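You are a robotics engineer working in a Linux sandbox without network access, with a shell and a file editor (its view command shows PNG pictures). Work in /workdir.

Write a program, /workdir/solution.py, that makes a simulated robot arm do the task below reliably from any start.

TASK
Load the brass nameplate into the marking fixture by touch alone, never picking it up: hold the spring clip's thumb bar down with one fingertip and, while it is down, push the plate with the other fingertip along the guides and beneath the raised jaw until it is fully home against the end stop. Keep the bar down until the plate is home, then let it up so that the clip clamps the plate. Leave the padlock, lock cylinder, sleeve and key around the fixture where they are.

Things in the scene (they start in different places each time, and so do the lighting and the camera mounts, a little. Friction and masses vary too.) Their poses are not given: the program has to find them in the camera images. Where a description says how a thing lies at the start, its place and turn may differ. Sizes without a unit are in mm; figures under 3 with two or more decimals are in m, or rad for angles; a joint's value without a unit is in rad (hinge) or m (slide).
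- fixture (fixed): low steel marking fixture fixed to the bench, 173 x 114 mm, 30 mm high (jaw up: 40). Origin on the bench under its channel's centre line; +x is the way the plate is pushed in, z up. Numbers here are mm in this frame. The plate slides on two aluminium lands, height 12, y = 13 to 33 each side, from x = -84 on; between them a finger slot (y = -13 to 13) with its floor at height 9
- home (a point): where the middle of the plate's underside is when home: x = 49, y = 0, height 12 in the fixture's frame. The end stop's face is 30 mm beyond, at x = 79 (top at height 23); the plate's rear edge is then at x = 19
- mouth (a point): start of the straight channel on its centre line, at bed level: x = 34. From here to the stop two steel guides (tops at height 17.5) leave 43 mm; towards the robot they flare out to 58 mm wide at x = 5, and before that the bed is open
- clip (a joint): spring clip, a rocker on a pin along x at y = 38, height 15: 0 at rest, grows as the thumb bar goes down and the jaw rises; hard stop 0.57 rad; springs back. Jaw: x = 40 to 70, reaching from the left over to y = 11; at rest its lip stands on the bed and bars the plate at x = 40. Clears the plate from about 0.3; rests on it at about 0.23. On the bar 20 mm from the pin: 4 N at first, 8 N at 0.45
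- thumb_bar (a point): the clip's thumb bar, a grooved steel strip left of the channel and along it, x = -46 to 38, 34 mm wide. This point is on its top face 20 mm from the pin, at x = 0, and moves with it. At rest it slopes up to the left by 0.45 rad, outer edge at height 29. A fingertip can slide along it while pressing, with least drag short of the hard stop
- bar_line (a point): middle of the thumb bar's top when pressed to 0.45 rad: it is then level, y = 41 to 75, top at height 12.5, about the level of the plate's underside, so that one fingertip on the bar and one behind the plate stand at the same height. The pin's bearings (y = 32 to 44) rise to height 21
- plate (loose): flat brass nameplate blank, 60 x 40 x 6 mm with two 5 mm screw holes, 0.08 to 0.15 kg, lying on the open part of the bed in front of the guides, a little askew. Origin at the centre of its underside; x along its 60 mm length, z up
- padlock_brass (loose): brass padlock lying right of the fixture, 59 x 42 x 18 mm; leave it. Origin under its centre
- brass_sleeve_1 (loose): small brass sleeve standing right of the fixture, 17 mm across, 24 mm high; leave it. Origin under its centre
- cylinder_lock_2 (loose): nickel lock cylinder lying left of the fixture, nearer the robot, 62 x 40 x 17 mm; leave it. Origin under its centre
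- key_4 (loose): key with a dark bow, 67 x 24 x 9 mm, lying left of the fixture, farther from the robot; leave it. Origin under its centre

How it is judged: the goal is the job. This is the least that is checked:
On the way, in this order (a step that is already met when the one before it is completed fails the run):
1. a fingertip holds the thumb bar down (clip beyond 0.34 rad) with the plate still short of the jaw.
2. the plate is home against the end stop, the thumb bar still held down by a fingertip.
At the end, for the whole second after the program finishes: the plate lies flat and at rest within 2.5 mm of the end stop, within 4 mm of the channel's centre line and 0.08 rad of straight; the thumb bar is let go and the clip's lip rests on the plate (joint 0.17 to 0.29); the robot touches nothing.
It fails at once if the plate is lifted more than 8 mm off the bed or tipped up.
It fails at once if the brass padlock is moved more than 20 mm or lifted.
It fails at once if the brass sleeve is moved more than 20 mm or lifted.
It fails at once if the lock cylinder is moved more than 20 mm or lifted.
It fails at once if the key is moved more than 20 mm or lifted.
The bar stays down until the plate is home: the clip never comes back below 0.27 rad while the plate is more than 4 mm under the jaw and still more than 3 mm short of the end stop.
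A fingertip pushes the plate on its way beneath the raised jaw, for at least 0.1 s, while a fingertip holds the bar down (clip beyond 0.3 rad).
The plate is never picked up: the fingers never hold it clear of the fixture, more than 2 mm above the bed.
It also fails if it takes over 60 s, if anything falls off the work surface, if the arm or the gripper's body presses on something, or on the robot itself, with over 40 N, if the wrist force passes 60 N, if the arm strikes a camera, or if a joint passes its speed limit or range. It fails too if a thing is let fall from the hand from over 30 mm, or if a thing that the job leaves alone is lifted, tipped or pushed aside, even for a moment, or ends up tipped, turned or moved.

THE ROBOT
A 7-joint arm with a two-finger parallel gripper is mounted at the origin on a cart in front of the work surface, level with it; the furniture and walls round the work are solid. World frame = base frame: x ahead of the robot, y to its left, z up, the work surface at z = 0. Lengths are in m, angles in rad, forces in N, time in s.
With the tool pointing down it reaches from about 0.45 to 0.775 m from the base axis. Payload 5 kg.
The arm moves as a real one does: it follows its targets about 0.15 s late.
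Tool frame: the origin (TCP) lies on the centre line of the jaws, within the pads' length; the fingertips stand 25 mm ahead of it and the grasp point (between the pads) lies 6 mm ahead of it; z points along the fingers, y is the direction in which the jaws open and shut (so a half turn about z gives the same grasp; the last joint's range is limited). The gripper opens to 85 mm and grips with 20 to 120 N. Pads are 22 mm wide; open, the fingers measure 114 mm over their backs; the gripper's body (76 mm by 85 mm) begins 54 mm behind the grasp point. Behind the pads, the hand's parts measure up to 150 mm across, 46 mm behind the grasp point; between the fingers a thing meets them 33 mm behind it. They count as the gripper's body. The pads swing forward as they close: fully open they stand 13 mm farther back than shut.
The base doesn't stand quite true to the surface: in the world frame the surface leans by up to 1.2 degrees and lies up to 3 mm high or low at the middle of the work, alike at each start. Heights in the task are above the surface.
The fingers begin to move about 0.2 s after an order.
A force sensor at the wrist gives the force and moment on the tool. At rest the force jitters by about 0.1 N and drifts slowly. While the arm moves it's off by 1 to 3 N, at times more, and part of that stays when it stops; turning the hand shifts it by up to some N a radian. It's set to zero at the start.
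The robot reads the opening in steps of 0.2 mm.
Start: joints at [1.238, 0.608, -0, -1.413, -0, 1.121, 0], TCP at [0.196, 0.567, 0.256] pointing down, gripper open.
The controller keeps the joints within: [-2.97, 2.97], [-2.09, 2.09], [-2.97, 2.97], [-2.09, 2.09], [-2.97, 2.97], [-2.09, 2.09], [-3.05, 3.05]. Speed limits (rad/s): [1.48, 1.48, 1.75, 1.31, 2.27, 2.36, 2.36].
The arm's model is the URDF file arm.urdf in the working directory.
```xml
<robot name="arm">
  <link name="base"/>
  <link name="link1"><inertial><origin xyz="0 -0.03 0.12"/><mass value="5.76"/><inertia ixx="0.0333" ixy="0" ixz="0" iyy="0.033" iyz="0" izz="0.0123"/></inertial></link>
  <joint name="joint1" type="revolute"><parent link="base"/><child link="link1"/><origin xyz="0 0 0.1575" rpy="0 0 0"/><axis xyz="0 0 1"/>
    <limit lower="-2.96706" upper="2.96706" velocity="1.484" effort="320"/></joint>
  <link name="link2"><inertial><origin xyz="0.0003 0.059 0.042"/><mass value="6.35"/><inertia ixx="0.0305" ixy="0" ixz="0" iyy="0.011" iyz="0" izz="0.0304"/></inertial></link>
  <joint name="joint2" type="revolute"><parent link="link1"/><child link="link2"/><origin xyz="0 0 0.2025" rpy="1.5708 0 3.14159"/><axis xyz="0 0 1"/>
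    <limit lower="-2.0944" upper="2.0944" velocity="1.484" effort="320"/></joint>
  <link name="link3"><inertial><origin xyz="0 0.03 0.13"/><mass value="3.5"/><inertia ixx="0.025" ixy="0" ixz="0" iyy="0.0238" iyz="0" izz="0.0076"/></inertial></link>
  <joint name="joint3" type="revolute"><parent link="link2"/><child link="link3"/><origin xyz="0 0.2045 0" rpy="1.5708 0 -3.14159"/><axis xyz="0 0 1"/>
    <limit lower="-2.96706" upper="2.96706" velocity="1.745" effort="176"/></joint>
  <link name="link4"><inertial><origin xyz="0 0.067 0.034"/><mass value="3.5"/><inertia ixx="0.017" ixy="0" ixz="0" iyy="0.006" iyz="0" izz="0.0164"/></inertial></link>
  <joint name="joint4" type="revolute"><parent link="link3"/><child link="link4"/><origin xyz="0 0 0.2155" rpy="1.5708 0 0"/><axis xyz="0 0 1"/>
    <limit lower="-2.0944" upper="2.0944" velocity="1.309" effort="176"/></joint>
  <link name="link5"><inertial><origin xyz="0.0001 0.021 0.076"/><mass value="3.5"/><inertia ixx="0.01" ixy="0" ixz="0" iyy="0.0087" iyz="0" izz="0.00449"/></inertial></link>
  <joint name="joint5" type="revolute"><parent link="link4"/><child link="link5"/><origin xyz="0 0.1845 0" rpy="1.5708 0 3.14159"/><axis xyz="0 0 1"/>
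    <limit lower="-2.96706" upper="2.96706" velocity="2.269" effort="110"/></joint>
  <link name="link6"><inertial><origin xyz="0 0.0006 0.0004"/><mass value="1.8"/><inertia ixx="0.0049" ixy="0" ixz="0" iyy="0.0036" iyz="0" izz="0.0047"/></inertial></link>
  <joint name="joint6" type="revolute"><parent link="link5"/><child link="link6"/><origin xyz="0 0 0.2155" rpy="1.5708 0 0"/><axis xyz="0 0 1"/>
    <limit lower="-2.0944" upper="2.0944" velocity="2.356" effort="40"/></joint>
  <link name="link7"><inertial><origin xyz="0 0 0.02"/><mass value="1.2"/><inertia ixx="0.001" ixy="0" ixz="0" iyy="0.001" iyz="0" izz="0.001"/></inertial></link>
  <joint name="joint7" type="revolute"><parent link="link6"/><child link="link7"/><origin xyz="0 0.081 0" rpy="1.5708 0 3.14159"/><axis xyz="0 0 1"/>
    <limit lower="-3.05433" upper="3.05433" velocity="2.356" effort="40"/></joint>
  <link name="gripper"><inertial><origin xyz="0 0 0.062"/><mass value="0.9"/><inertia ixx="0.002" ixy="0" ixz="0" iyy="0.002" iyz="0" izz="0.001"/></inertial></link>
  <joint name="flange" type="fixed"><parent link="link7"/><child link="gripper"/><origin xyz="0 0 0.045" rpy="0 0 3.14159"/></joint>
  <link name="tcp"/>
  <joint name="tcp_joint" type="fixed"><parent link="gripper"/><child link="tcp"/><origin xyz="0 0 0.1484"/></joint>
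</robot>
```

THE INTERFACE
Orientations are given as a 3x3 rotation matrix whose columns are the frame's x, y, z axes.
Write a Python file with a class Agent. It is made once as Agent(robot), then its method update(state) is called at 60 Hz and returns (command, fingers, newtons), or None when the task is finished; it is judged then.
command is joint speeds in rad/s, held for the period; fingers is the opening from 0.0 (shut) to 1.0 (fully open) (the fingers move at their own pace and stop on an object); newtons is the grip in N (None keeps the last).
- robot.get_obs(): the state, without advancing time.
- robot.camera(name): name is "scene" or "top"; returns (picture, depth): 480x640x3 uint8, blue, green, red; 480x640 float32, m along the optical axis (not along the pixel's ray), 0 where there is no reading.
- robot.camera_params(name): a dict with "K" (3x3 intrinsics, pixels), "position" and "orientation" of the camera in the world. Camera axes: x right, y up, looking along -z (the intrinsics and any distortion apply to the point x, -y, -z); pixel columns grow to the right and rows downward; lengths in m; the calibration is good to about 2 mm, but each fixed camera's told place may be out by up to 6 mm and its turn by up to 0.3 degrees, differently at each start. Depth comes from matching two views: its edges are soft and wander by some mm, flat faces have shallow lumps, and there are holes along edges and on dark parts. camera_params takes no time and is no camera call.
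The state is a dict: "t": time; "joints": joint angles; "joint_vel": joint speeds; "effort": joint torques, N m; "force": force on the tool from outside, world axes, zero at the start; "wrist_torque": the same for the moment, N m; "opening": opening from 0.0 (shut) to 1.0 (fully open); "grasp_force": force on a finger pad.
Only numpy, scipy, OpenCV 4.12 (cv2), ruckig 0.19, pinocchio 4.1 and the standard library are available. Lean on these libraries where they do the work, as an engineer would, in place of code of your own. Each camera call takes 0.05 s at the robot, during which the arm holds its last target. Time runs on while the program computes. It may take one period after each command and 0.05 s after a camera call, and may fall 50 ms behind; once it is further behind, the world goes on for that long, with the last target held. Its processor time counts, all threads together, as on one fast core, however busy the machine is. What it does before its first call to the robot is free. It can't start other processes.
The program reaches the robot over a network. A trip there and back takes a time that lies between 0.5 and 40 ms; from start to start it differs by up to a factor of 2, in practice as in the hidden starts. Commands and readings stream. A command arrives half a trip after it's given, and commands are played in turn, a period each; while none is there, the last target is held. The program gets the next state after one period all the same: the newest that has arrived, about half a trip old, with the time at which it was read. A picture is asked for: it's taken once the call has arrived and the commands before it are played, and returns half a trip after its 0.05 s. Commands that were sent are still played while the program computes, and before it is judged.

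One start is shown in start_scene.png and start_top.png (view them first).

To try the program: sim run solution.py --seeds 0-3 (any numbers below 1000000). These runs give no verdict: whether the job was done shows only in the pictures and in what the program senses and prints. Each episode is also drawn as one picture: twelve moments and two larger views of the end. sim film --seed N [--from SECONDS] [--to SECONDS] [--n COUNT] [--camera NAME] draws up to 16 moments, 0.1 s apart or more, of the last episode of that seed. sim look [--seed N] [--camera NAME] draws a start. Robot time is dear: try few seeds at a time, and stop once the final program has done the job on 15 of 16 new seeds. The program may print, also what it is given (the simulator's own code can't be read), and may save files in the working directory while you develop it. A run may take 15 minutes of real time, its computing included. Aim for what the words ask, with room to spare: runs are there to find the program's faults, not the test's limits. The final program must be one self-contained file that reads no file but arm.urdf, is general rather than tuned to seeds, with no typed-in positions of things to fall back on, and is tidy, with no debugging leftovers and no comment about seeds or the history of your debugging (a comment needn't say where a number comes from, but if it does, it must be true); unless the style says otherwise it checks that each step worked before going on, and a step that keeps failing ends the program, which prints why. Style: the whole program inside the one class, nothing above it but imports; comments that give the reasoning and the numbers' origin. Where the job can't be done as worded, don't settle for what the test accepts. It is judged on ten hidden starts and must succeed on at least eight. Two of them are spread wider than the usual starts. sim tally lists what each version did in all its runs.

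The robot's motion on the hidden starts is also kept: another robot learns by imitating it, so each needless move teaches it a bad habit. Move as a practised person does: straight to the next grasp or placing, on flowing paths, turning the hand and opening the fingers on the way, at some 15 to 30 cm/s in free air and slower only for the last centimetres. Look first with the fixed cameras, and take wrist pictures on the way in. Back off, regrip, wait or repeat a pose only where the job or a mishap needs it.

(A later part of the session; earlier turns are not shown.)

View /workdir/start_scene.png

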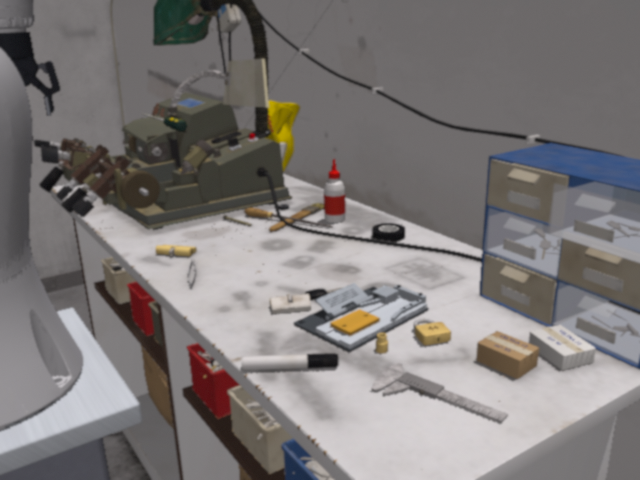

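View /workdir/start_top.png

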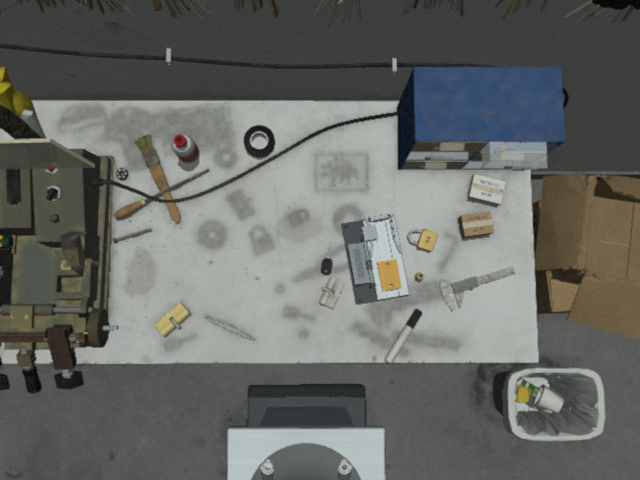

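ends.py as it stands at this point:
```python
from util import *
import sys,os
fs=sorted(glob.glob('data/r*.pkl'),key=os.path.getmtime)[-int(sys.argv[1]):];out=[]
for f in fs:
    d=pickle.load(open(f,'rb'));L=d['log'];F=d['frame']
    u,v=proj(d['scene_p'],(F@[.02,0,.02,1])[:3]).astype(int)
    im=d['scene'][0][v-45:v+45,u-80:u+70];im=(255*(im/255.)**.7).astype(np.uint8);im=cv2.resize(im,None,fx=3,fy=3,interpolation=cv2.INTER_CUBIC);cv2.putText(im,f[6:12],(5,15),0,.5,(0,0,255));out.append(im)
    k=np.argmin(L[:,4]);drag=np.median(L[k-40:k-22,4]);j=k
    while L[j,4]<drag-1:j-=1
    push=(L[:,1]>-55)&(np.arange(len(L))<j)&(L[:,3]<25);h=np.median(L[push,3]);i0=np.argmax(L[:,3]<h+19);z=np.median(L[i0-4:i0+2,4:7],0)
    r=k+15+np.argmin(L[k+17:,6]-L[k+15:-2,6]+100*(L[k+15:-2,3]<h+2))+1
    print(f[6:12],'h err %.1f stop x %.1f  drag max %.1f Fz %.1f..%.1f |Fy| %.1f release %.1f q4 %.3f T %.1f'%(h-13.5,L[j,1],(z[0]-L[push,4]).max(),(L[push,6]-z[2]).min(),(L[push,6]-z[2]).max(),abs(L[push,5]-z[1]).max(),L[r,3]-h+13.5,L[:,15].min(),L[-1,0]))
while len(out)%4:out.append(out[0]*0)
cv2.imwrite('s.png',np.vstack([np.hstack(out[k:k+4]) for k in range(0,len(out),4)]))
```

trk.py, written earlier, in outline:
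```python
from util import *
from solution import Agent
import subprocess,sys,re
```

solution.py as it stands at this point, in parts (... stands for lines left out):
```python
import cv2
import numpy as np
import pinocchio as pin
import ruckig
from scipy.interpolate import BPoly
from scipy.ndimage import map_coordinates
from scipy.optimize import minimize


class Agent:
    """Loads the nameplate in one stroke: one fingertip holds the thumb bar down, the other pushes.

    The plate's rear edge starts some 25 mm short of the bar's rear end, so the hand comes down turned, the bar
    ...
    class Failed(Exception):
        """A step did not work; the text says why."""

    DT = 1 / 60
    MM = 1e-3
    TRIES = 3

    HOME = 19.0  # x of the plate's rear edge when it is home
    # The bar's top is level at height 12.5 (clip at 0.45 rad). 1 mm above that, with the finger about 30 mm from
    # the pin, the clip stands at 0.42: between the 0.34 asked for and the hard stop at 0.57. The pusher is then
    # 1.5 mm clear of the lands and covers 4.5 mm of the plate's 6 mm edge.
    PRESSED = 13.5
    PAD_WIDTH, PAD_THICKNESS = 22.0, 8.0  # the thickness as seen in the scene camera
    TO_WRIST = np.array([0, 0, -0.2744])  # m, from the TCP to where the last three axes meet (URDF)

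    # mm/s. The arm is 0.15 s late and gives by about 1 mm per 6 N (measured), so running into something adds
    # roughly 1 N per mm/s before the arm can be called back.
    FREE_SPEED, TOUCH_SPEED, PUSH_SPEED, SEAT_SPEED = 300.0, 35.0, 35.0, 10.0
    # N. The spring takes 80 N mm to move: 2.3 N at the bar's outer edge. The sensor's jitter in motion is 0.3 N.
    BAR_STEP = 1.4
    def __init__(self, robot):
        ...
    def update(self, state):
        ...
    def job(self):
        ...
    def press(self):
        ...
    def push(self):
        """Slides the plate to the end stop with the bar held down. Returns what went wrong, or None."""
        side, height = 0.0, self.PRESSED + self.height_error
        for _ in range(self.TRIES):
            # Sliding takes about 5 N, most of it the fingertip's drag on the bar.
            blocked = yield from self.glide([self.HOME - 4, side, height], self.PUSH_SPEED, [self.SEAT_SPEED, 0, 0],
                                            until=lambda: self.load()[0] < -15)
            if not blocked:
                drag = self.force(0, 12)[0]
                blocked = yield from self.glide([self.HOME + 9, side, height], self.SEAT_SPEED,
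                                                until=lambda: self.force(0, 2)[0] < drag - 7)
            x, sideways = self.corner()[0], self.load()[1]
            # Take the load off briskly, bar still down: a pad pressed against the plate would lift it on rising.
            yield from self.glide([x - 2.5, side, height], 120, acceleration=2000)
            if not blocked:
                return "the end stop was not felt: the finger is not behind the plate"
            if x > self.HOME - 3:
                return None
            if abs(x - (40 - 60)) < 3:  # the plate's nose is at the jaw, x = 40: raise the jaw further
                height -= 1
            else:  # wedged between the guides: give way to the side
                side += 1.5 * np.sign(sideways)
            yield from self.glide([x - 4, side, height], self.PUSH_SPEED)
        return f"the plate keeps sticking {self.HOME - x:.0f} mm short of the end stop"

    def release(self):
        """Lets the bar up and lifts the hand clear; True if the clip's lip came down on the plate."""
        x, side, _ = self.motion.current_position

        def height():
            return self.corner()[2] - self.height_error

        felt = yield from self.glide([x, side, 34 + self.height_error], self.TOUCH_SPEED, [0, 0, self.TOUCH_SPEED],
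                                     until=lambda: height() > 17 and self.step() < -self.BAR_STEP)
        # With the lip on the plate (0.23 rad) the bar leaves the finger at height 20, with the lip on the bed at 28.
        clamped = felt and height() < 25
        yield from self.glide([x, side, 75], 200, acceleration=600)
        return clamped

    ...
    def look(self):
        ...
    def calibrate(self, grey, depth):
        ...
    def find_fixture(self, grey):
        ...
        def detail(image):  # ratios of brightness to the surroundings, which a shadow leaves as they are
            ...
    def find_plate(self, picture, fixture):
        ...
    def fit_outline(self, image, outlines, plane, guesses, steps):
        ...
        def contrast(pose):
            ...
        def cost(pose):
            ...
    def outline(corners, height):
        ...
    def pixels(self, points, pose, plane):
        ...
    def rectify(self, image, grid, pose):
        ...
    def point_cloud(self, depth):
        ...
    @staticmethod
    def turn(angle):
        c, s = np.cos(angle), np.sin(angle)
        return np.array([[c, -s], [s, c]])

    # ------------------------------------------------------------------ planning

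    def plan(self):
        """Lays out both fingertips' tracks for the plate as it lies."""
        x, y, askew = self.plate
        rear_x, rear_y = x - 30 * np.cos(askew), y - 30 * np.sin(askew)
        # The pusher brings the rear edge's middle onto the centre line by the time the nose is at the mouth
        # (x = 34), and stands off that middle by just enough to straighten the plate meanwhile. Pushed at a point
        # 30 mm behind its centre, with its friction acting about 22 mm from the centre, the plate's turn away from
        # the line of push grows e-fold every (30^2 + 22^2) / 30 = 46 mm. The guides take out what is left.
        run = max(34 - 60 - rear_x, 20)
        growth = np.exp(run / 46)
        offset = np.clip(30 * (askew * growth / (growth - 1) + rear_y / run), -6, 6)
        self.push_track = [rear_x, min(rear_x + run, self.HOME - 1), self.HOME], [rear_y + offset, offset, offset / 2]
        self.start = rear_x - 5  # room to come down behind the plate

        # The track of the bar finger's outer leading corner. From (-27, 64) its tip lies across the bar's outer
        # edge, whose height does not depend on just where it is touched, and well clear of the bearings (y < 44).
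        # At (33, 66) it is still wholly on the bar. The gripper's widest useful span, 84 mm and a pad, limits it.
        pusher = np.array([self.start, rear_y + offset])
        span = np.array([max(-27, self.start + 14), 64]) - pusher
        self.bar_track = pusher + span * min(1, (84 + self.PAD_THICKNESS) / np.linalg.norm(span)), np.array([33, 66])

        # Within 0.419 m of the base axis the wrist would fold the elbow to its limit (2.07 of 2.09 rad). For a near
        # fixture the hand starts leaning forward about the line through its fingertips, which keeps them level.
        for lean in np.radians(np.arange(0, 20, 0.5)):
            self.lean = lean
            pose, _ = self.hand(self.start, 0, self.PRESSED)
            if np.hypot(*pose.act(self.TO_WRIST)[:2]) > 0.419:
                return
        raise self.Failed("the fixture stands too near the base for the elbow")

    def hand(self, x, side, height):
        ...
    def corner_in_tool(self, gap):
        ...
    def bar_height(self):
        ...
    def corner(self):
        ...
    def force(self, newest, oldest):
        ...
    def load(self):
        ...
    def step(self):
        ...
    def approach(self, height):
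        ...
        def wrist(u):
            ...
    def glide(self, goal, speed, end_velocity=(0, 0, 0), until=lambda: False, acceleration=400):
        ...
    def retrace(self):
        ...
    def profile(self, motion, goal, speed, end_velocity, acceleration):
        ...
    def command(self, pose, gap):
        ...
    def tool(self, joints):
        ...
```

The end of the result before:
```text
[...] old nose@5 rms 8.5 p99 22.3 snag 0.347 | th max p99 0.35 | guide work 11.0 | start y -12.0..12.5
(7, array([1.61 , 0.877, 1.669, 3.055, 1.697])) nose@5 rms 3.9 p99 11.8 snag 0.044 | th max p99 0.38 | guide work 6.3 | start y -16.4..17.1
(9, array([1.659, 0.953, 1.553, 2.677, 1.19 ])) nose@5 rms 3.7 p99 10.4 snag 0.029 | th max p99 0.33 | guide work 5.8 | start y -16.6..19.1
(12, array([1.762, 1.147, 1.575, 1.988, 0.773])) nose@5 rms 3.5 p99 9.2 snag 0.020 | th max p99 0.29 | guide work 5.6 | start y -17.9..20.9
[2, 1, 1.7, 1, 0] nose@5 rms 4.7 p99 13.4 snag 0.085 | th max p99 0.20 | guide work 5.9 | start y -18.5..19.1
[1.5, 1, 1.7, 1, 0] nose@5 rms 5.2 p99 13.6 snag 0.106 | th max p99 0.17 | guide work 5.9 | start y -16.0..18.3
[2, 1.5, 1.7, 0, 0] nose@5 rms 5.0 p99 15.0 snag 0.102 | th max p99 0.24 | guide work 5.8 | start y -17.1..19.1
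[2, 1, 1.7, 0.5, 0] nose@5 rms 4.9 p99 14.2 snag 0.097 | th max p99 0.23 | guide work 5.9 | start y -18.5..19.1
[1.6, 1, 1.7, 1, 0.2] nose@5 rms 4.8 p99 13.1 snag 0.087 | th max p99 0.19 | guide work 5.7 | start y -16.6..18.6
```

```bash
cd /workdir; cat > opt2.py <<'E'
import numpy as np
from scipy.optimize import least_squares
from scipy.interpolate import BPoly
np.set_printoptions(precision=2,suppress=True,linewidth=200)
S=np.linspace(0,1,25);B=BPoly(np.eye(5)[:,None,:],[0,1])(S)
def plan(x,y,t,W):
    x0=x-30;yr=y-30*t;xs=x0+S*(W[3]-x0);dx=xs[1]-xs[0]
    def out(u):
        r=B@[yr,u[1],u[2],0,0];th=[t]
        for i in range(24):
            th.append(th[-1]+(dx*(30*th[-1]-.7*u[0]+.95*(r[i]+30*th[-1])+1.1)-30*(r[i+1]-r[i]))/1080)
        th=np.array(th);n=r+60*th
        return np.r_[n*np.where(xs>-58,1,0)*np.where(xs<-48,W[4],1),W[0]*60*th,W[1]*u[0],W[2]*np.diff(r)/dx*30]
    lo=max(-W[5],-13-yr);hi=min(W[5],15-yr)
    u=least_squares(out,[0,0,0],bounds=([lo,-12,-12],[hi,12,12])).x
    return xs,B@[yr,u[1],u[2],0,0],u[0]
def mc(W,k,N=300):
    rng=np.random.default_rng(1);R=[]
    for _ in range(N):
        X=-40+k*rng.uniform(-6,6);Y=k*rng.uniform(-4,4);T=k*rng.uniform(-.08,.08);M=np.array([.8,.58,.83,.9])+rng.normal(0,1,4)*[.1,.06,.12,.2]
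        ey,et,ef=rng.normal(0,[.8,.01,.4]);xs,r,e=plan(X,Y+ef,T+et,W);yp=lambda x:np.interp(x,xs,r)+e+ey
        th=T;E=yp(X-30)-(Y-30*T);n5=None;tm=0;tc=0;rm=0
        for x in np.arange(X-30,-15,.5):
            rr=yp(x)-E;m=(yp(x+.5)-yp(x))/.5;th+=.5*(M[0]*(th-m)/30+(-M[1]*E+M[2]*(rr+30*th)+M[3])/900)
            if x>-54.5:
                if n5 is None:n5=rr+60*th
                w=max(1.5,9-(x+55)*.259);t2=(np.clip(rr+60*th,-w,w)-rr)/60;tc+=abs(t2-th)*60;th=t2
            tm=max(tm,abs(th));rm=max(rm,abs(m))
        R.append([abs(n5),tm,tc,abs(e),rm,yp(X-30),abs(np.interp(-26,xs,r))])
    R=np.array(R);print(W,k,'n5 rms %.1f p99 %.1f max %.1f snag %.3f | th max %.2f | work %.1f | e %.1f | slope %.2f | y0 %.0f..%.0f | rear@mouth %.1f'%(np.sqrt((R[:,0]**2).mean()),np.percentile(R[:,0],99),R[:,0].max(),(R[:,0]>8.3).mean(),R[:,1].max(),R[:,2].mean(),R[:,3].max(),R[:,4].max(),R[:,5].min(),R[:,5].max(),R[:,6].max()))
if __name__=='__main__':
  for W in([.3,.5,.2,-26,1,9],[.3,.5,.2,-26,3,9],[.3,.5,.2,-16,3,9],[.5,1,.3,-16,3,9],[.3,.5,.2,-16,3,12],[1,1,.5,-16,3,12]):
    for k in(1,1.5):mc(W,k)
E
python opt2.py
```

```text
[0.3, 0.5, 0.2, -26, 1, 9] 1 n5 rms 2.3 p99 5.8 max 7.2 snag 0.000 | th max 0.17 | work 6.0 | e 9.0 | slope 0.57 | y0 -11..15 | rear@mouth 0.0
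[0.3, 0.5, 0.2, -26, 1, 9] 1.5 n5 rms 3.1 p99 9.0 max 9.7 snag 0.017 | th max 0.26 | work 6.5 | e 9.0 | slope 1.09 | y0 -14..16 | rear@mouth 0.0
[0.3, 0.5, 0.2, -26, 3, 9] 1 n5 rms 2.2 p99 5.5 max 8.5 snag 0.003 | th max 0.21 | work 5.9 | e 8.8 | slope 1.04 | y0 -10..14 | rear@mouth 0.0
[0.3, 0.5, 0.2, -26, 3, 9] 1.5 n5 rms 3.0 p99 9.0 max 10.8 snag 0.017 | th max 0.26 | work 6.4 | e 9.0 | slope 1.23 | y0 -14..16 | rear@mouth 0.0
[0.3, 0.5, 0.2, -16, 3, 9] 1 n5 rms 2.3 p99 5.9 max 9.5 snag 0.003 | th max 0.24 | work 5.7 | e 7.7 | slope 0.86 | y0 -9..13 | rear@mouth 2.1
[0.3, 0.5, 0.2, -16, 3, 9] 1.5 n5 rms 3.2 p99 9.3 max 11.8 snag 0.020 | th max 0.27 | work 6.1 | e 9.0 | slope 1.01 | y0 -14..16 | rear@mouth 2.5
[0.5, 1, 0.3, -16, 3, 9] 1 n5 rms 2.3 p99 5.9 max 8.9 snag 0.003 | th max 0.20 | work 5.7 | e 8.4 | slope 0.82 | y0 -10..13 | rear@mouth 1.3
[0.5, 1, 0.3, -16, 3, 9] 1.5 n5 rms 3.2 p99 9.2 max 11.9 snag 0.020 | th max 0.25 | work 6.1 | e 9.0 | slope 1.00 | y0 -14..16 | rear@mouth 2.5
[0.3, 0.5, 0.2, -16, 3, 12] 1 n5 rms 2.3 p99 5.9 max 9.5 snag 0.003 | th max 0.24 | work 5.7 | e 7.7 | slope 0.86 | y0 -9..13 | rear@mouth 2.1
[0.3, 0.5, 0.2, -16, 3, 12] 1.5 n5 rms 3.1 p99 8.8 max 11.8 snag 0.017 | th max 0.27 | work 6.1 | e 11.2 | slope 1.01 | y0 -14..16 | rear@mouth 2.5
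[1, 1, 0.5, -16, 3, 12] 1 n5 rms 2.4 p99 6.1 max 7.9 snag 0.000 | th max 0.17 | work 5.7 | e 9.3 | slope 0.69 | y0 -11..14 | rear@mouth 0.6
[1, 1, 0.5, -16, 3, 12] 1.5 n5 rms 3.2 p99 8.7 max 10.8 snag 0.013 | th max 0.21 | work 6.1 | e 11.8 | slope 0.87 | y0 -14..16 | rear@mouth 2.5
```

```bash
cd /workdir; python - <<'E'
s=open('solution.py').read()
a=s.index("    def plan(self):");b=s.index("        # The track of the bar finger's")
s=s[:a]+'''    def steer(self):
        """The pusher's track, as x and y values, that brings the plate straight into the middle of the channel.

        The pad's corner does not slip on the plate, so the plate behaves like a trailer being reversed: left to
        itself it veers off and its nose can catch on a guide's blunt end. The free choices are how far to the left
        of the rear edge's middle to push, and the curve along which that middle is led onto the centre line.
        """
        x, y, askew = self.plate
        rear_x, rear_y = x - 30 * np.cos(askew), y - 30 * np.sin(askew)
        share = np.linspace(0, 1, 25)
        xs = rear_x + share * max(-20 - rear_x, 20)  # at -20 the nose is 6 mm inside the straight channel
        dx = xs[1] - xs[0]
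        bezier = BPoly(np.eye(5)[:, None], [0, 1])(share)

        def rear(choice):
            return bezier @ [rear_y, choice[1], choice[2], 0, 0]

        def flaws(choice):
            offset, ys, turns = choice[0], rear(choice), [askew]
            for here, dy in zip(ys, np.diff(ys)):
                # Quasi-static pushing 30 mm behind the centre, its factors fitted to filmed pushes: the drag acts
                # towards the land that carries more of the plate, and a little to the left.
                centre = here + 30 * turns[-1]
                lever = 30 * turns[-1] - 0.7 * offset + 0.95 * centre + 1.1
                turns.append(turns[-1] + (lever * dx - 30 * dy) / 1080)
            swing = 60 * np.array(turns)
            # The nose matters most as it passes the guides' ends (rear edge at -55). Steep sideways moves are
            # kept down, since the pad would slip.
            weight = np.select([xs < -58, xs < -48], [0, 3], 1)
            return np.r_[weight * (ys + swing), swing, offset, 40 * np.diff(ys) / dx]

        # The finger must stay clear of the guides at the end, and within the gripper's span at the start.
        low, high = np.clip([-13 - rear_y, 15 - rear_y], [-9, 1], [-1, 11])
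        choice = least_squares(flaws, np.zeros(3), bounds=([low, -12, -12], [high, 12, 12])).x
        return xs, rear(choice) + choice[0]

    def plan(self):
        """Lays out both fingertips' tracks for the plate as it lies."""
        self.push_track = xs, ys = self.steer()
        self.start = xs[0] - 5  # room to come down behind the plate

'''+s[b:]
s=s.replace("pusher = np.array([self.start, rear_y + offset])","pusher = np.array([self.start, ys[0]])").replace("import minimize","import least_squares, minimize")
open('solution.py','w').write(s)
E
cat > opt3.py <<'E'
import opt2,numpy as np,time
from solution import Agent
a=Agent(None)
def plan(x,y,t,W):
    a.plate=np.array([x,y,t]);xs,ys=a.steer();return xs,ys-ys[-1],ys[-1]
opt2.plan=plan
for k in(1,1.5):opt2.mc(None,k)
for p in[(-37.7,2.46,.07),(-38.7,-4.7,.06),(-45.3,3,-.08),(-42,-2.5,-.06),(-40,0,0)]:
    t=time.time();xs,r,e=plan(*p,0);print(p,round(e,1),r[::3],time.time()-t)
E
python opt3.py; cat solution.py wrap.txt > dev.py; for s in 9 12 13 16; do sim run dev.py --seeds $s | grep -E 'ran|Stop|home|log|peaks' | paste -s; done; python ends.py 4
python - <<'E'
from trk import *
for a in[(9,367429,(-37.69,2.46,.07)),(12,374436,(-41.93,-2.53,-.06)),(13,393531,(-45.34,2.97,-.08)),(16,367298,(-38.74,-4.69,.06))]: track(*a)
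E
```

```text
None 1 n5 rms 2.6 p99 6.1 max 7.0 snag 0.000 | th max 0.16 | work 6.2 | e 11.0 | slope 0.28 | y0 -12..15 | rear@mouth 0.4
None 1.5 n5 rms 3.5 p99 8.9 max 10.0 snag 0.020 | th max 0.17 | work 6.5 | e 11.0 | slope 0.80 | y0 -14..16 | rear@mouth 1.2
(-37.7, 2.46, 0.07) 8.5 [0.36 1.1  1.38 1.32 1.06 0.71 0.36 0.1  0.  ] 0.009293794631958008
(-38.7, -4.7, 0.06) -5.2 [-6.5  -5.73 -5.01 -4.2  -3.25 -2.21 -1.18 -0.35  0.  ] 0.008958578109741211
(-45.3, 3, -0.08) 4.3 [5.4  4.39 3.64 2.97 2.28 1.55 0.83 0.25 0.  ] 0.0073735713958740234
(-42, -2.5, -0.06) -4.8 [-0.7  -1.34 -1.61 -1.57 -1.31 -0.92 -0.49 -0.14  0.  ] 0.007115364074707031
(-40, 0, 0) 1.6 [0.   0.   0.01 0.01 0.01 0.01 0.   0.   0.  ] 0.00589752197265625
seed 9: ran (10.27 s, 0.11 s of it while the program computed)	  peaks (forces smoothed over 0.04 s; joint_speed as a share of its limit): {'wrist_N': 19.29, 'joint_speed': 0.39}	    The plate is home and clamped.	    log 367429 fixture [ 0.547 -0.049 -0.002] plate [-37.71   2.53   0.07] lean 0.0
seed 12: ran (10.0 s, 0.12 s of it while the program computed)	  peaks (forces smoothed over 0.04 s; joint_speed as a share of its limit): {'wrist_N': 19.84, 'joint_speed': 0.45}	    The plate is home and clamped.	    log 374436 fixture [0.554 0.108 0.001] plate [-41.93  -2.53  -0.06] lean 0.0
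seed 13: ran (10.42 s, 0.11 s of it while the program computed)	  peaks (forces smoothed over 0.04 s; joint_speed as a share of its limit): {'wrist_N': 18.84, 'joint_speed': 0.42}	    The plate is home and clamped.	    log 393531 fixture [ 0.461 -0.066  0.   ] plate [-45.34   2.97  -0.08] lean 4.5
seed 16: ran (10.62 s, 0.11 s of it while the program computed)	  peaks (forces smoothed over 0.04 s; joint_speed as a share of its limit): {'wrist_N': 20.3, 'joint_speed': 0.36}	    The plate is home and clamped.	    log 367298 fixture [ 0.601 -0.108 -0.002] plate [-38.74  -4.69   0.06] lean 0.0
367429 h err -0.1 stop x 19.3  drag max 4.4 Fz 4.0..5.2 |Fy| 1.1 release 19.3 q4 -1.890 T 8.9
374436 h err -1.2 stop x 20.1  drag max 5.0 Fz 4.2..5.9 |Fy| 0.7 release 18.7 q4 -1.767 T 8.6
393531 h err -3.0 stop x 18.4  drag max 6.3 Fz 4.5..6.1 |Fy| 0.8 release 19.2 q4 -2.065 T 9.1
367298 h err -0.6 stop x 19.7  drag max 4.2 Fz 4.0..5.4 |Fy| 1.7 release 19.2 q4 -1.678 T 9.3
seed 9 (-37.69, 2.46, 0.07)
  finger x -72.6 y 9.2 | plate x -37.7 y 2.5 th 0.070 | rear x -67.7 e 8.9 nose y 4.6  f 1.00
  finger x -70.9 y 9.0 | plate x -37.7 y 2.5 th 0.071 | rear x -67.7 e 8.6 nose y 4.6  f 1.00
  finger x -64.8 y 9.3 | plate x -35.1 y 2.5 th 0.069 | rear x -65.1 e 8.8 nose y 4.6  f 1.00
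  finger x -57.8 y 9.8 | plate x -28.1 y 2.6 th 0.047 | rear x -58.1 e 8.6 nose y 4.0  f 1.00
  finger x -50.7 y 9.8 | plate x -21.0 y 2.2 th 0.062 | rear x -51.0 e 9.4 nose y 4.1  f 1.00
  finger x -43.7 y 9.5 | plate x -13.8 y 2.4 th 0.044 | rear x -43.8 e 8.5 nose y 3.7  f 1.00
  finger x -36.7 y 9.2 | plate x -6.6 y 1.7 th 0.041 | rear x -36.6 e 8.7 nose y 2.9  f 1.00
  finger x -29.7 y 8.7 | plate x 0.6 y 0.7 th 0.032 | rear x -29.4 e 9.0 nose y 1.7  f 1.00
seed 12 (-41.93, -2.53, -0.06)
  finger x -76.7 y -5.3 | plate x -41.9 y -2.5 th -0.060 | rear x -71.9 e -4.5 nose y -4.3  f 1.00
  finger x -75.8 y -5.5 | plate x -41.9 y -2.5 th -0.060 | rear x -71.9 e -4.8 nose y -4.3  f 1.00
  finger x -69.9 y -5.9 | plate x -40.9 y -2.2 th -0.083 | rear x -70.9 e -6.2 nose y -4.7  f 1.00
  finger x -63.0 y -6.4 | plate x -34.4 y -2.7 th -0.067 | rear x -64.4 e -5.7 nose y -4.7  f 1.00
  finger x -56.1 y -6.5 | plate x -27.3 y -2.0 th -0.049 | rear x -57.3 e -6.0 nose y -3.5  f 1.00
  finger x -49.0 y -6.3 | plate x -20.6 y -1.4 th -0.045 | rear x -50.6 e -6.3 nose y -2.8  f 1.00
  finger x -42.1 y -6.0 | plate x -14.0 y -0.3 th -0.032 | rear x -44.0 e -6.6 nose y -1.3  f 1.00
  finger x -35.0 y -5.5 | plate x -7.0 y 0.9 th 0.024 | rear x -37.0 e -5.7 nose y 1.7  f 1.00
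seed 13 (-45.34, 2.97, -0.08)
  finger x -80.2 y 9.8 | plate x -45.3 y 3.0 th -0.080 | rear x -75.3 e 4.5 nose y 0.6  f 1.00
  finger x -78.7 y 9.5 | plate x -45.3 y 3.0 th -0.082 | rear x -75.3 e 4.1 nose y 0.5  f 1.00
  finger x -72.5 y 9.0 | plate x -42.2 y 2.8 th -0.078 | rear x -72.2 e 3.8 nose y 0.5  f 1.00
  finger x -65.5 y 8.2 | plate x -35.4 y 2.6 th -0.081 | rear x -65.4 e 3.2 nose y 0.1  f 1.00
  finger x -58.5 y 7.5 | plate x -28.6 y 2.3 th -0.069 | rear x -58.6 e 3.1 nose y 0.3  f 1.00
  finger x -51.5 y 6.8 | plate x -21.3 y 1.9 th -0.047 | rear x -51.3 e 3.5 nose y 0.5  f 1.00
  finger x -44.5 y 6.1 | plate x -14.2 y 1.8 th -0.052 | rear x -44.2 e 2.8 nose y 0.2  f 1.00
  finger x -37.4 y 5.4 | plate x -7.3 y 1.4 th -0.017 | rear x -37.3 e 3.5 nose y 0.9  f 1.00
seed 16 (-38.74, -4.69, 0.06)
  finger x -73.6 y -11.4 | plate x -38.7 y -4.7 th 0.060 | rear x -68.7 e -5.0 nose y -2.9  f 1.00
  finger x -71.8 y -11.8 | plate x -38.8 y -4.7 th 0.059 | rear x -68.8 e -5.3 nose y -2.9  f 1.00
  finger x -65.6 y -11.4 | plate x -36.7 y -4.6 th 0.061 | rear x -66.7 e -5.0 nose y -2.8  f 1.00
  finger x -58.7 y -10.6 | plate x -29.5 y -4.3 th 0.047 | rear x -59.5 e -4.9 nose y -2.8  f 1.00
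  finger x -51.7 y -9.7 | plate x -22.2 y -3.8 th 0.030 | rear x -52.2 e -5.0 nose y -2.9  f 1.00
  finger x -44.7 y -8.6 | plate x -15.3 y -3.2 th -0.010 | rear x -45.3 e -5.7 nose y -3.5  f 1.00
  finger x -37.7 y -7.4 | plate x -8.1 y -2.5 th -0.002 | rear x -38.1 e -5.0 nose y -2.5  f 1.00
  finger x -30.7 y -6.3 | plate x -1.2 y -1.4 th -0.014 | rear x -31.2 e -5.2 nose y -1.9  f 1.00
```

```bash
cd /workdir; python - <<'E'
s=open('solution.py').read()
s=s.replace("# the thickness as seen in the scene camera","# the thickness is checked against the scene camera's pictures")
s=s.replace("the bar leaves the finger at height 20, with the lip on the bed at 28.","the bar leaves the finger near height 19, otherwise near 28.")
s=s.replace("""the pin, the clip stands at 0.42: between""","""the pin, the clip stands near 0.41: between""")
s=s.replace("""        # The bar's top is level""","""        # The bar's top is level""")
s=s.replace("""            if x > self.HOME - 3:
""","""            if x > self.HOME - 3:  # the camera places the stop to about 1 mm
""")
s=s.replace("""        side, height = 0.0, self.PRESSED + self.height_error
        for _ in range(self.TRIES):
            # Sliding takes about 5 N, most of it the fingertip's drag on the bar.
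""","""        side, height = 0.0, self.PRESSED + self.height_error
        for _ in range(self.TRIES):
            # Sliding takes 4 to 7 N, most of it the fingertip's drag on the bar. The last 4 mm go slowly, until
            # the stop adds as much again.
""")
open('solution.py','w').write(s)
E
awk 'length>120' solution.py; sed -n 1,135p solution.py; sim run solution.py --seeds 100-107 | grep -v drawn
```

```text
import cv2
import numpy as np
import pinocchio as pin
import ruckig
from scipy.interpolate import BPoly
from scipy.ndimage import map_coordinates
from scipy.optimize import least_squares, minimize


class Agent:
    """Loads the nameplate in one stroke: one fingertip holds the thumb bar down, the other pushes.

    The plate's rear edge starts some 25 mm short of the bar's rear end, so the hand comes down turned, the bar
    finger leading, and squares up and narrows as it pushes. The top camera gives the places in the plane; the
    bar's height, the end stop and the clamping are felt with the wrist sensor.

    Lengths are in mm and in the fixture's frame unless said otherwise; only the arm's poses are in m. The hand is
    steered by the pusher's corner: the leading corner of the right pad's tip, the one that meets the plate.
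    """

    class Failed(Exception):
        """A step did not work; the text says why."""

    DT = 1 / 60
    MM = 1e-3
    TRIES = 3

    HOME = 19.0  # x of the plate's rear edge when it is home
    # The bar's top is level at height 12.5 (clip at 0.45 rad). 1 mm above that, with the finger about 30 mm from
    # the pin, the clip stands near 0.41: between the 0.34 asked for and the hard stop at 0.57. The pusher is then
    # 1.5 mm clear of the lands and covers 4.5 mm of the plate's 6 mm edge.
    PRESSED = 13.5
    PAD_WIDTH, PAD_THICKNESS = 22.0, 8.0  # the thickness is checked against the scene camera's pictures
    TO_WRIST = np.array([0, 0, -0.2744])  # m, from the TCP to where the last three axes meet (URDF)

    # mm/s. The arm is 0.15 s late and gives by about 1 mm per 6 N (measured), so running into something adds
    # roughly 1 N per mm/s before the arm can be called back.
    FREE_SPEED, TOUCH_SPEED, PUSH_SPEED, SEAT_SPEED = 300.0, 35.0, 35.0, 10.0
    # N. The spring takes 80 N mm to move: 2.3 N at the bar's outer edge. The sensor's jitter in motion is 0.3 N.
    BAR_STEP = 1.4

    def __init__(self, robot):
        cv2.setNumThreads(1)
        self.robot = robot
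        self.model = pin.buildModelFromUrdf("arm.urdf")
        self.data = self.model.createData()
        self.tcp = self.model.getFrameId("tcp")
        self.forces = []
        self.steps = self.job()

    def update(self, state):
        self.state = state
        self.forces.append(state["force"])
        try:
            return next(self.steps, None)
        except self.Failed as reason:
            print("Stopped:", reason)
            return None

    # ------------------------------------------------------------------ the job

    def job(self):
        """Yields one command per period."""
        self.joints = self.state["joints"].copy()
        for _ in range(self.TRIES):
            self.trail = [self.joints]
            self.look()
            self.plan()
            yield from self.approach(self.bar_height() + 10)
            if (yield from self.press()):
                break
            yield from self.retrace()
        else:
            raise self.Failed("the thumb bar did not give way under the fingertip where it was seen")
        trouble = yield from self.push()
        clamped = yield from self.release()
        if trouble:
            raise self.Failed(trouble)
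        if not clamped:
            raise self.Failed("the bar did not come to rest where it should with the lip on the plate")
        print("The plate is home and clamped.")

    def press(self):
        """Feels for the bar on the way down, corrects the fixture's height by it and presses; True if that worked."""
        expected = self.bar_height()
        # The camera's heights are good to about 3 mm; the search allows twice that, and the arm trails by 6 mm more.
        felt = yield from self.glide([self.start, 0, expected - 14], self.TOUCH_SPEED, [0, 0, -self.TOUCH_SPEED],
                                     until=lambda: self.corner()[2] < expected + 6 and self.step() > self.BAR_STEP)
        if not felt:
            yield from self.glide(self.motion.current_position, self.TOUCH_SPEED)
            return False
        self.unloaded = self.force(5, 12)
        # A step shows in its third reading, on average 2.5 periods after the touch.
        self.height_error = self.corner()[2] + 2.5 * self.DT * self.TOUCH_SPEED - expected
        yield from self.glide([self.start, 0, self.PRESSED + self.height_error], self.TOUCH_SPEED)
        # The spring alone gives 3 to 7 N; much more means that a finger has landed on something solid.
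        return self.BAR_STEP < self.load()[2] < 14

    def push(self):
        """Slides the plate to the end stop with the bar held down. Returns what went wrong, or None."""
        side, height = 0.0, self.PRESSED + self.height_error
        for _ in range(self.TRIES):
            # Sliding takes 4 to 7 N, most of it the fingertip's drag on the bar. The last 4 mm go slowly, until
            # the stop adds as much again.
            blocked = yield from self.glide([self.HOME - 4, side, height], self.PUSH_SPEED, [self.SEAT_SPEED, 0, 0],
                                            until=lambda: self.load()[0] < -15)
            if not blocked:
                drag = self.force(0, 12)[0]
                blocked = yield from self.glide([self.HOME + 9, side, height], self.SEAT_SPEED,
                                                until=lambda: self.force(0, 2)[0] < drag - 7)
            x, sideways = self.corner()[0], self.load()[1]
            # Take the load off briskly, bar still down: a pad pressed against the plate would lift it on rising.
            yield from self.glide([x - 2.5, side, height], 120, acceleration=2000)
            if not blocked:
                return "the end stop was not felt: the finger is not behind the plate"
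            if x > self.HOME - 3:  # the camera places the stop to about 1 mm
                return None
            if abs(x - (40 - 60)) < 3:  # the plate's nose is at the jaw, x = 40: raise the jaw further
                height -= 1
            else:  # wedged between the guides: give way to the side
                side += 1.5 * np.sign(sideways)
            yield from self.glide([x - 4, side, height], self.PUSH_SPEED)
        return f"the plate keeps sticking {self.HOME - x:.0f} mm short of the end stop"

    def release(self):
        """Lets the bar up and lifts the hand clear; True if the clip's lip came down on the plate."""
        x, side, _ = self.motion.current_position

        def height():
            return self.corner()[2] - self.height_error

        felt = yield from self.glide([x, side, 34 + self.height_error], self.TOUCH_SPEED, [0, 0, self.TOUCH_SPEED],
                                     until=lambda: height() > 17 and self.step() < -self.BAR_STEP)
        # With the lip on the plate (0.23 rad) the bar leaves the finger near height 19, otherwise near 28.
        clamped = felt and height() < 25
seed 100: ran (10.34 s, 0.11 s of it while the program computed)
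  peaks (forces smoothed over 0.04 s; joint_speed as a share of its limit): {'wrist_N': 20.11, 'joint_speed': 0.35}
  printed:
    The plate is home and clamped.
seed 101: ran (10.52 s, 0.11 s of it while the program computed)
  peaks (forces smoothed over 0.04 s; joint_speed as a share of its limit): {'wrist_N': 20.72, 'joint_speed': 0.39}
  printed:
    The plate is home and clamped.
seed 102: ran (10.24 s, 0.12 s of it while the program computed)
  peaks (forces smoothed over 0.04 s; joint_speed as a share of its limit): {'wrist_N': 20.69, 'joint_speed': 0.4}
  printed:
    The plate is home and clamped.
seed 103: ran (10.23 s, 0.15 s of it while the program computed)
  peaks (forces smoothed over 0.04 s; joint_speed as a share of its limit): {'wrist_N': 19.67, 'joint_speed': 0.42}
  printed:
    The plate is home and clamped.
seed 104: ran (10.04 s, 0.07 s of it while the program computed)
  peaks (forces smoothed over 0.04 s; joint_speed as a share of its limit): {'wrist_N': 23.14, 'joint_speed': 0.41}
  printed:
    The plate is home and clamped.
seed 105: ran (10.46 s, 0.16 s of it while the program computed)
  peaks (forces smoothed over 0.04 s; joint_speed as a share of its limit): {'wrist_N': 19.8, 'joint_speed': 0.36}
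  printed:
    The plate is home and clamped.
seed 106: ran (10.49 s, 0.16 s of it while the program computed)
  peaks (forces smoothed over 0.04 s; joint_speed as a share of its limit): {'wrist_N': 21.15, 'joint_speed': 0.38}
  printed:
    The plate is home and clamped.
seed 107: ran (10.97 s, 0.12 s of it while the program computed)
  peaks (forces smoothed over 0.04 s; joint_speed as a share of its limit): {'wrist_N': 24.57, 'joint_speed': 0.37}
  printed:
    The plate is home and clamped.
8 run
```

```bash
cd /workdir; sim run solution.py --seeds 108-115 | grep -v drawn | paste - - - - | sed 's/peaks (.*limit)://'; cat > sheet.py <<'E'
import cv2,glob,os,numpy as np,subprocess
out=[]
for s in range(100,116):
    f=max(glob.glob(f'pics/film_*_{s}.png'),key=os.path.getmtime);E=cv2.imread(f)[675:,600:]
    o=subprocess.run(f'sim film --seed {s} --from 0 --to 0.3 --n 4 --camera scene',shell=True,capture_output=True,text=True).stdout
    S=cv2.imread(o.split()[-1])[:450,:600]
    w=S.astype(int);m=((w[...,1:].mean(2)-w[...,0]>75)&(w[...,1]>110)).astype(np.uint8);m[:225]=0;m[:,:200]=0;m[:,450:]=0
    n,_,st,c=cv2.connectedComponentsWithStats(m);u,v=c[1+np.argmax(st[1:,4])].astype(int)
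    t=np.vstack([cv2.resize((255*(I[v-45:v+30,u-85:u+95]/255.)**.7).astype(np.uint8),None,fx=2.7,fy=2.7,interpolation=cv2.INTER_CUBIC) for I in(S,E)]);cv2.putText(t,str(s),(4,16),0,.6,(0,0,255),2);out.append(cv2.copyMakeBorder(t,0,6,0,4,cv2.BORDER_CONSTANT))
cv2.imwrite('s.png',np.vstack([np.hstack(out[k:k+4]) for k in range(0,16,4)]))
E
python sheet.py
```

View /workdir/s.png

```text
seed 108: ran (10.02 s, 0.15 s of it while the program computed)	   {'wrist_N': 22.53, 'joint_speed': 0.36}	  printed:	    The plate is home and clamped.
seed 109: ran (9.5 s, 0.07 s of it while the program computed)	   {'wrist_N': 20.92, 'joint_speed': 0.43}	  printed:	    The plate is home and clamped.
seed 110: ran (10.12 s, 0.11 s of it while the program computed)	   {'wrist_N': 24.41, 'joint_speed': 0.37}	  printed:	    The plate is home and clamped.
seed 111: ran (10.14 s, 0.11 s of it while the program computed)	   {'wrist_N': 25.38, 'joint_speed': 0.41}	  printed:	    The plate is home and clamped.
seed 112: ran (10.25 s, 0.13 s of it while the program computed)	   {'wrist_N': 17.76, 'joint_speed': 0.44}	  printed:	    The plate is home and clamped.
seed 113: ran (10.41 s, 0.14 s of it while the program computed)	   {'wrist_N': 20.3, 'joint_speed': 0.41}	  printed:	    The plate is home and clamped.
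seed 114: ran (10.36 s, 0.16 s of it while the program computed)	   {'wrist_N': 23.28, 'joint_speed': 0.35}	  printed:	    The plate is home and clamped.
seed 115: ran (10.28 s, 0.15 s of it while the program computed)	   {'wrist_N': 19.57, 'joint_speed': 0.4}	  printed:	    The plate is home and clamped.
8 run
```

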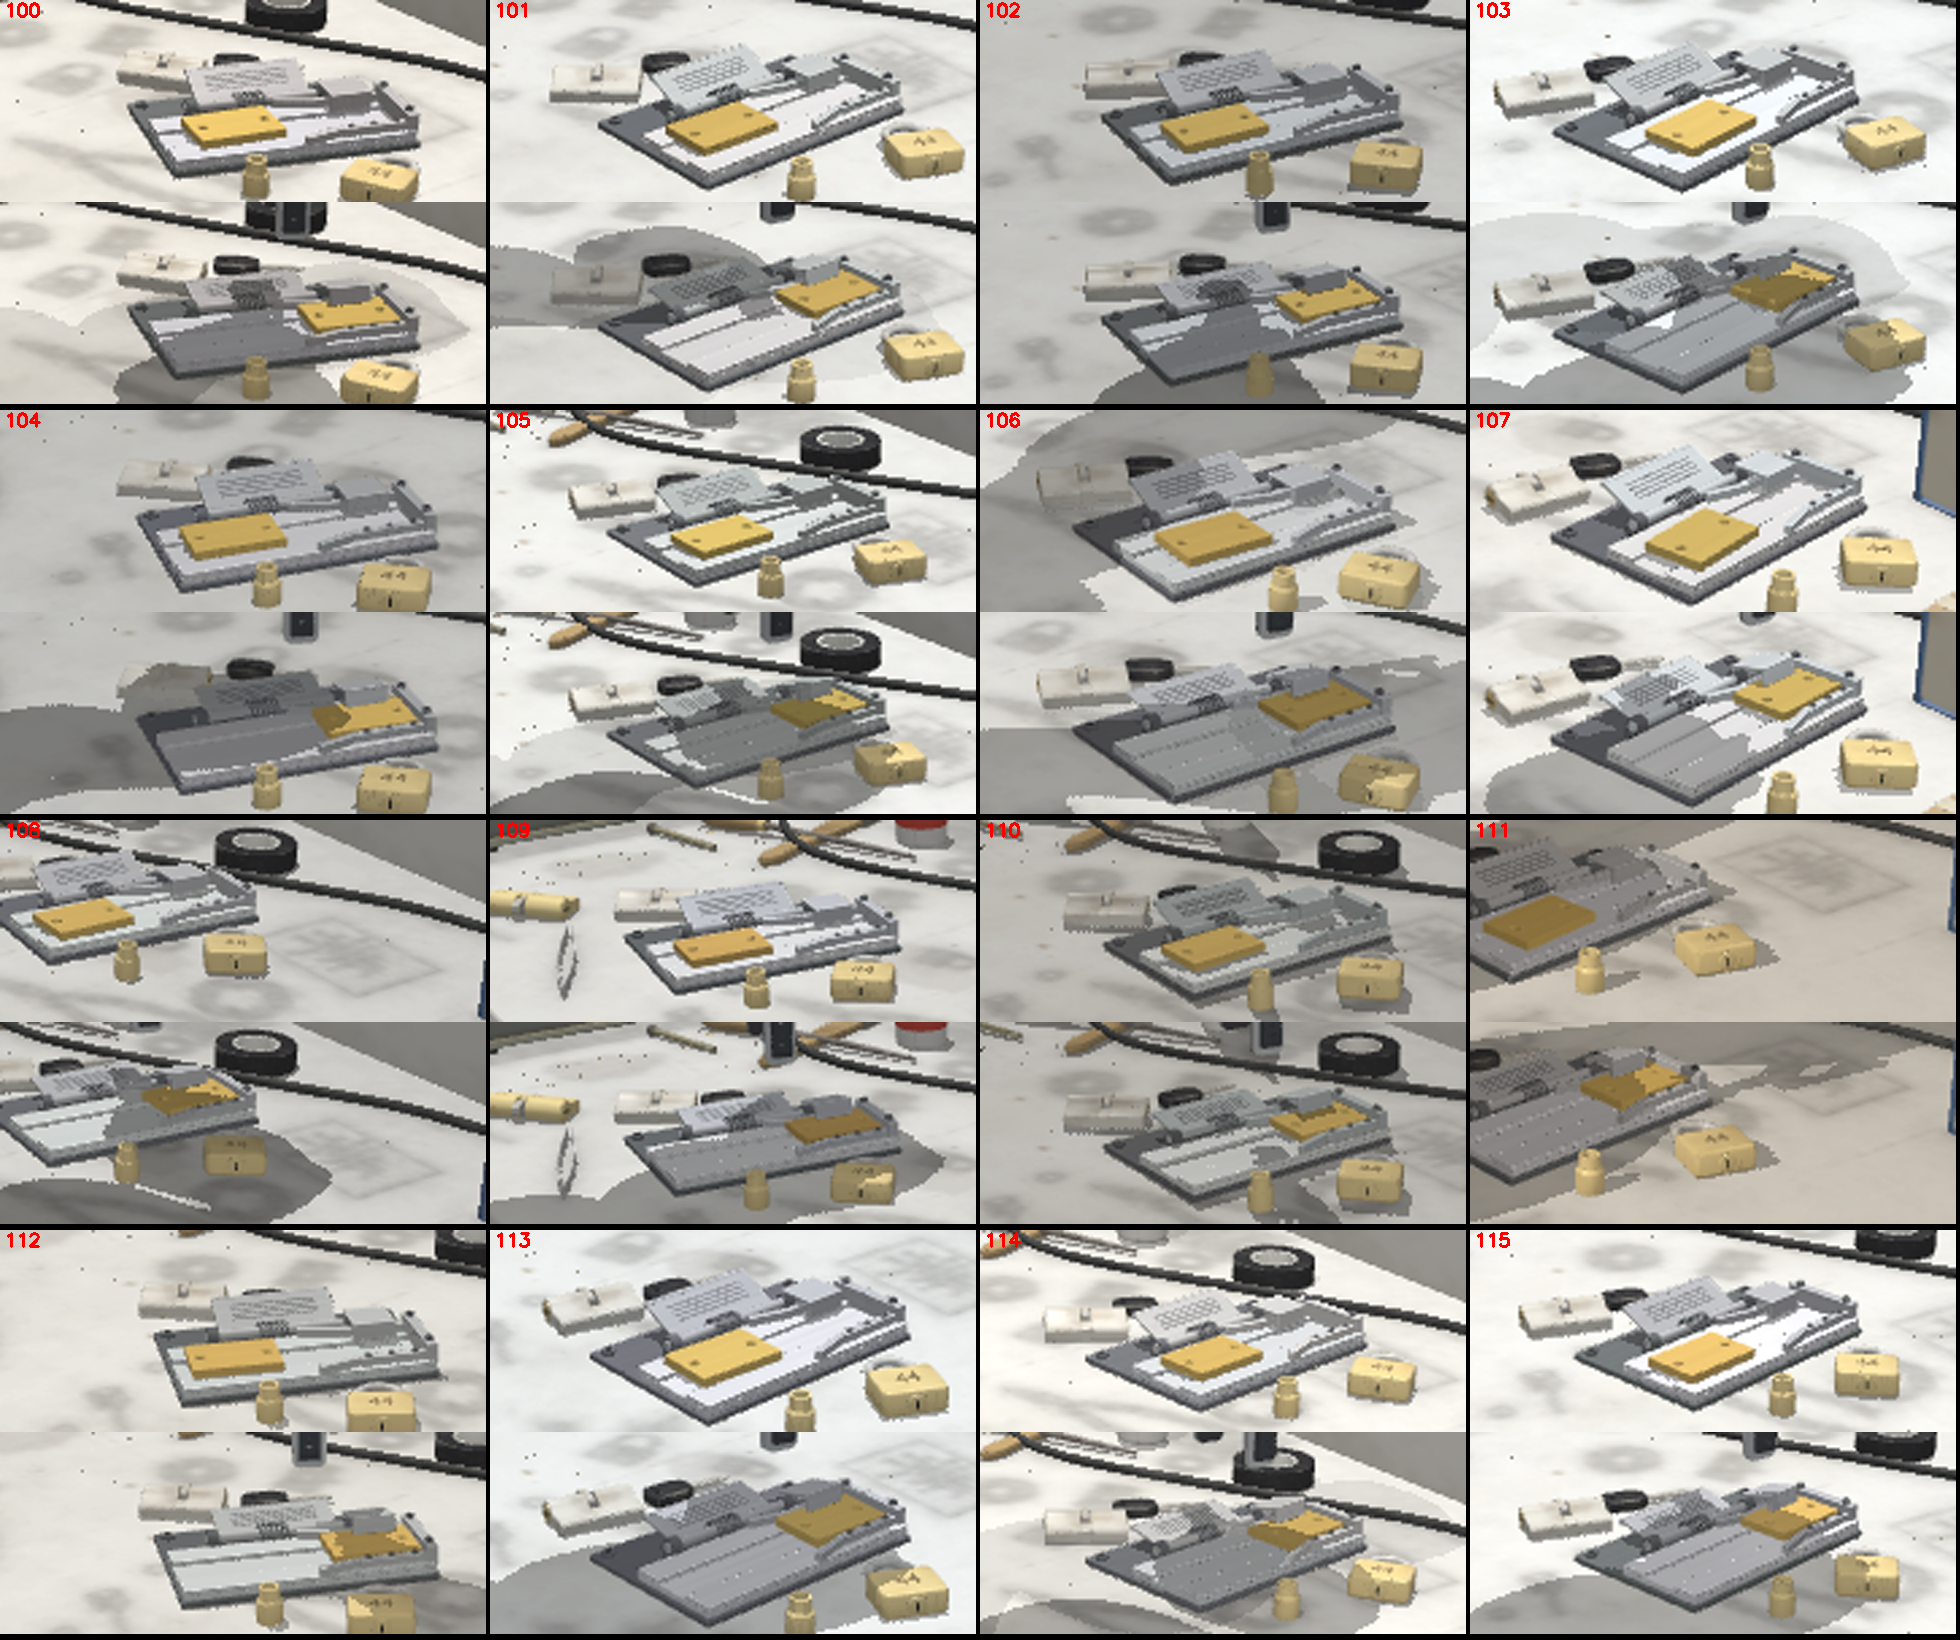

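```bash
cd /workdir; sim tally | tail -30; mkdir -p dev; for f in *.py *.txt *.log s.png t.png data; do [ "$f" = solution.py ] || mv "$f" dev/; done; rm -rf __pycache__; ls; grep -n -i -E 'seed|debug|dbg|open\(' solution.py
```

```text
versions 1-8: 29 runs
version 9, dev_f.py: 1 runs, on seeds 9; peak wrist force 28 N, highest fall 0 mm, largest shift of a thing to be left alone 0 mm
version 10, dev_f.py: 1 runs, on seeds 10; peak wrist force 5 N, highest fall 0 mm, largest shift of a thing to be left alone 0 mm
version 11, dev_f.py: 1 runs, on seeds 1; peak wrist force 8 N, highest fall 0 mm, largest shift of a thing to be left alone 0 mm
version 12, dev_f.py: 1 runs, on seeds 2; peak wrist force 8 N, highest fall 0 mm, largest shift of a thing to be left alone 0 mm
version 13, dev_f.py: 1 runs, on seeds 4; peak wrist force 7 N, highest fall 0 mm, largest shift of a thing to be left alone 0 mm
version 14, dev_f.py: 1 runs, on seeds 5; peak wrist force 7 N, highest fall 0 mm, largest shift of a thing to be left alone 0 mm
version 15, dev_f.py: 1 runs, on seeds 12; peak wrist force 19 N, highest fall 0 mm, largest shift of a thing to be left alone 0 mm
version 16, dev_f.py: 1 runs, on seeds 14; peak wrist force 6 N, highest fall 0 mm, largest shift of a thing to be left alone 0 mm
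version 17, dev_f.py: 1 runs, on seeds 15; peak wrist force 10 N, highest fall 0 mm, largest shift of a thing to be left alone 0 mm
version 18, dev_f.py: 1 runs, on seeds 11; peak wrist force 8 N, highest fall 0 mm, largest shift of a thing to be left alone 0 mm
version 19, dev.py: 4 runs, on seeds 9,12-13,16; peak wrist force 20 N, highest fall 0 mm, largest shift of a thing to be left alone 0 mm
version 20, solution.py as it stands: 16 runs, on seeds 100-115; peak wrist force 25 N, highest fall 0 mm, largest shift of a thing to be left alone 0 mm
arm.urdf
dev
pics
solution.py
start_scene.png
start_top.png
```

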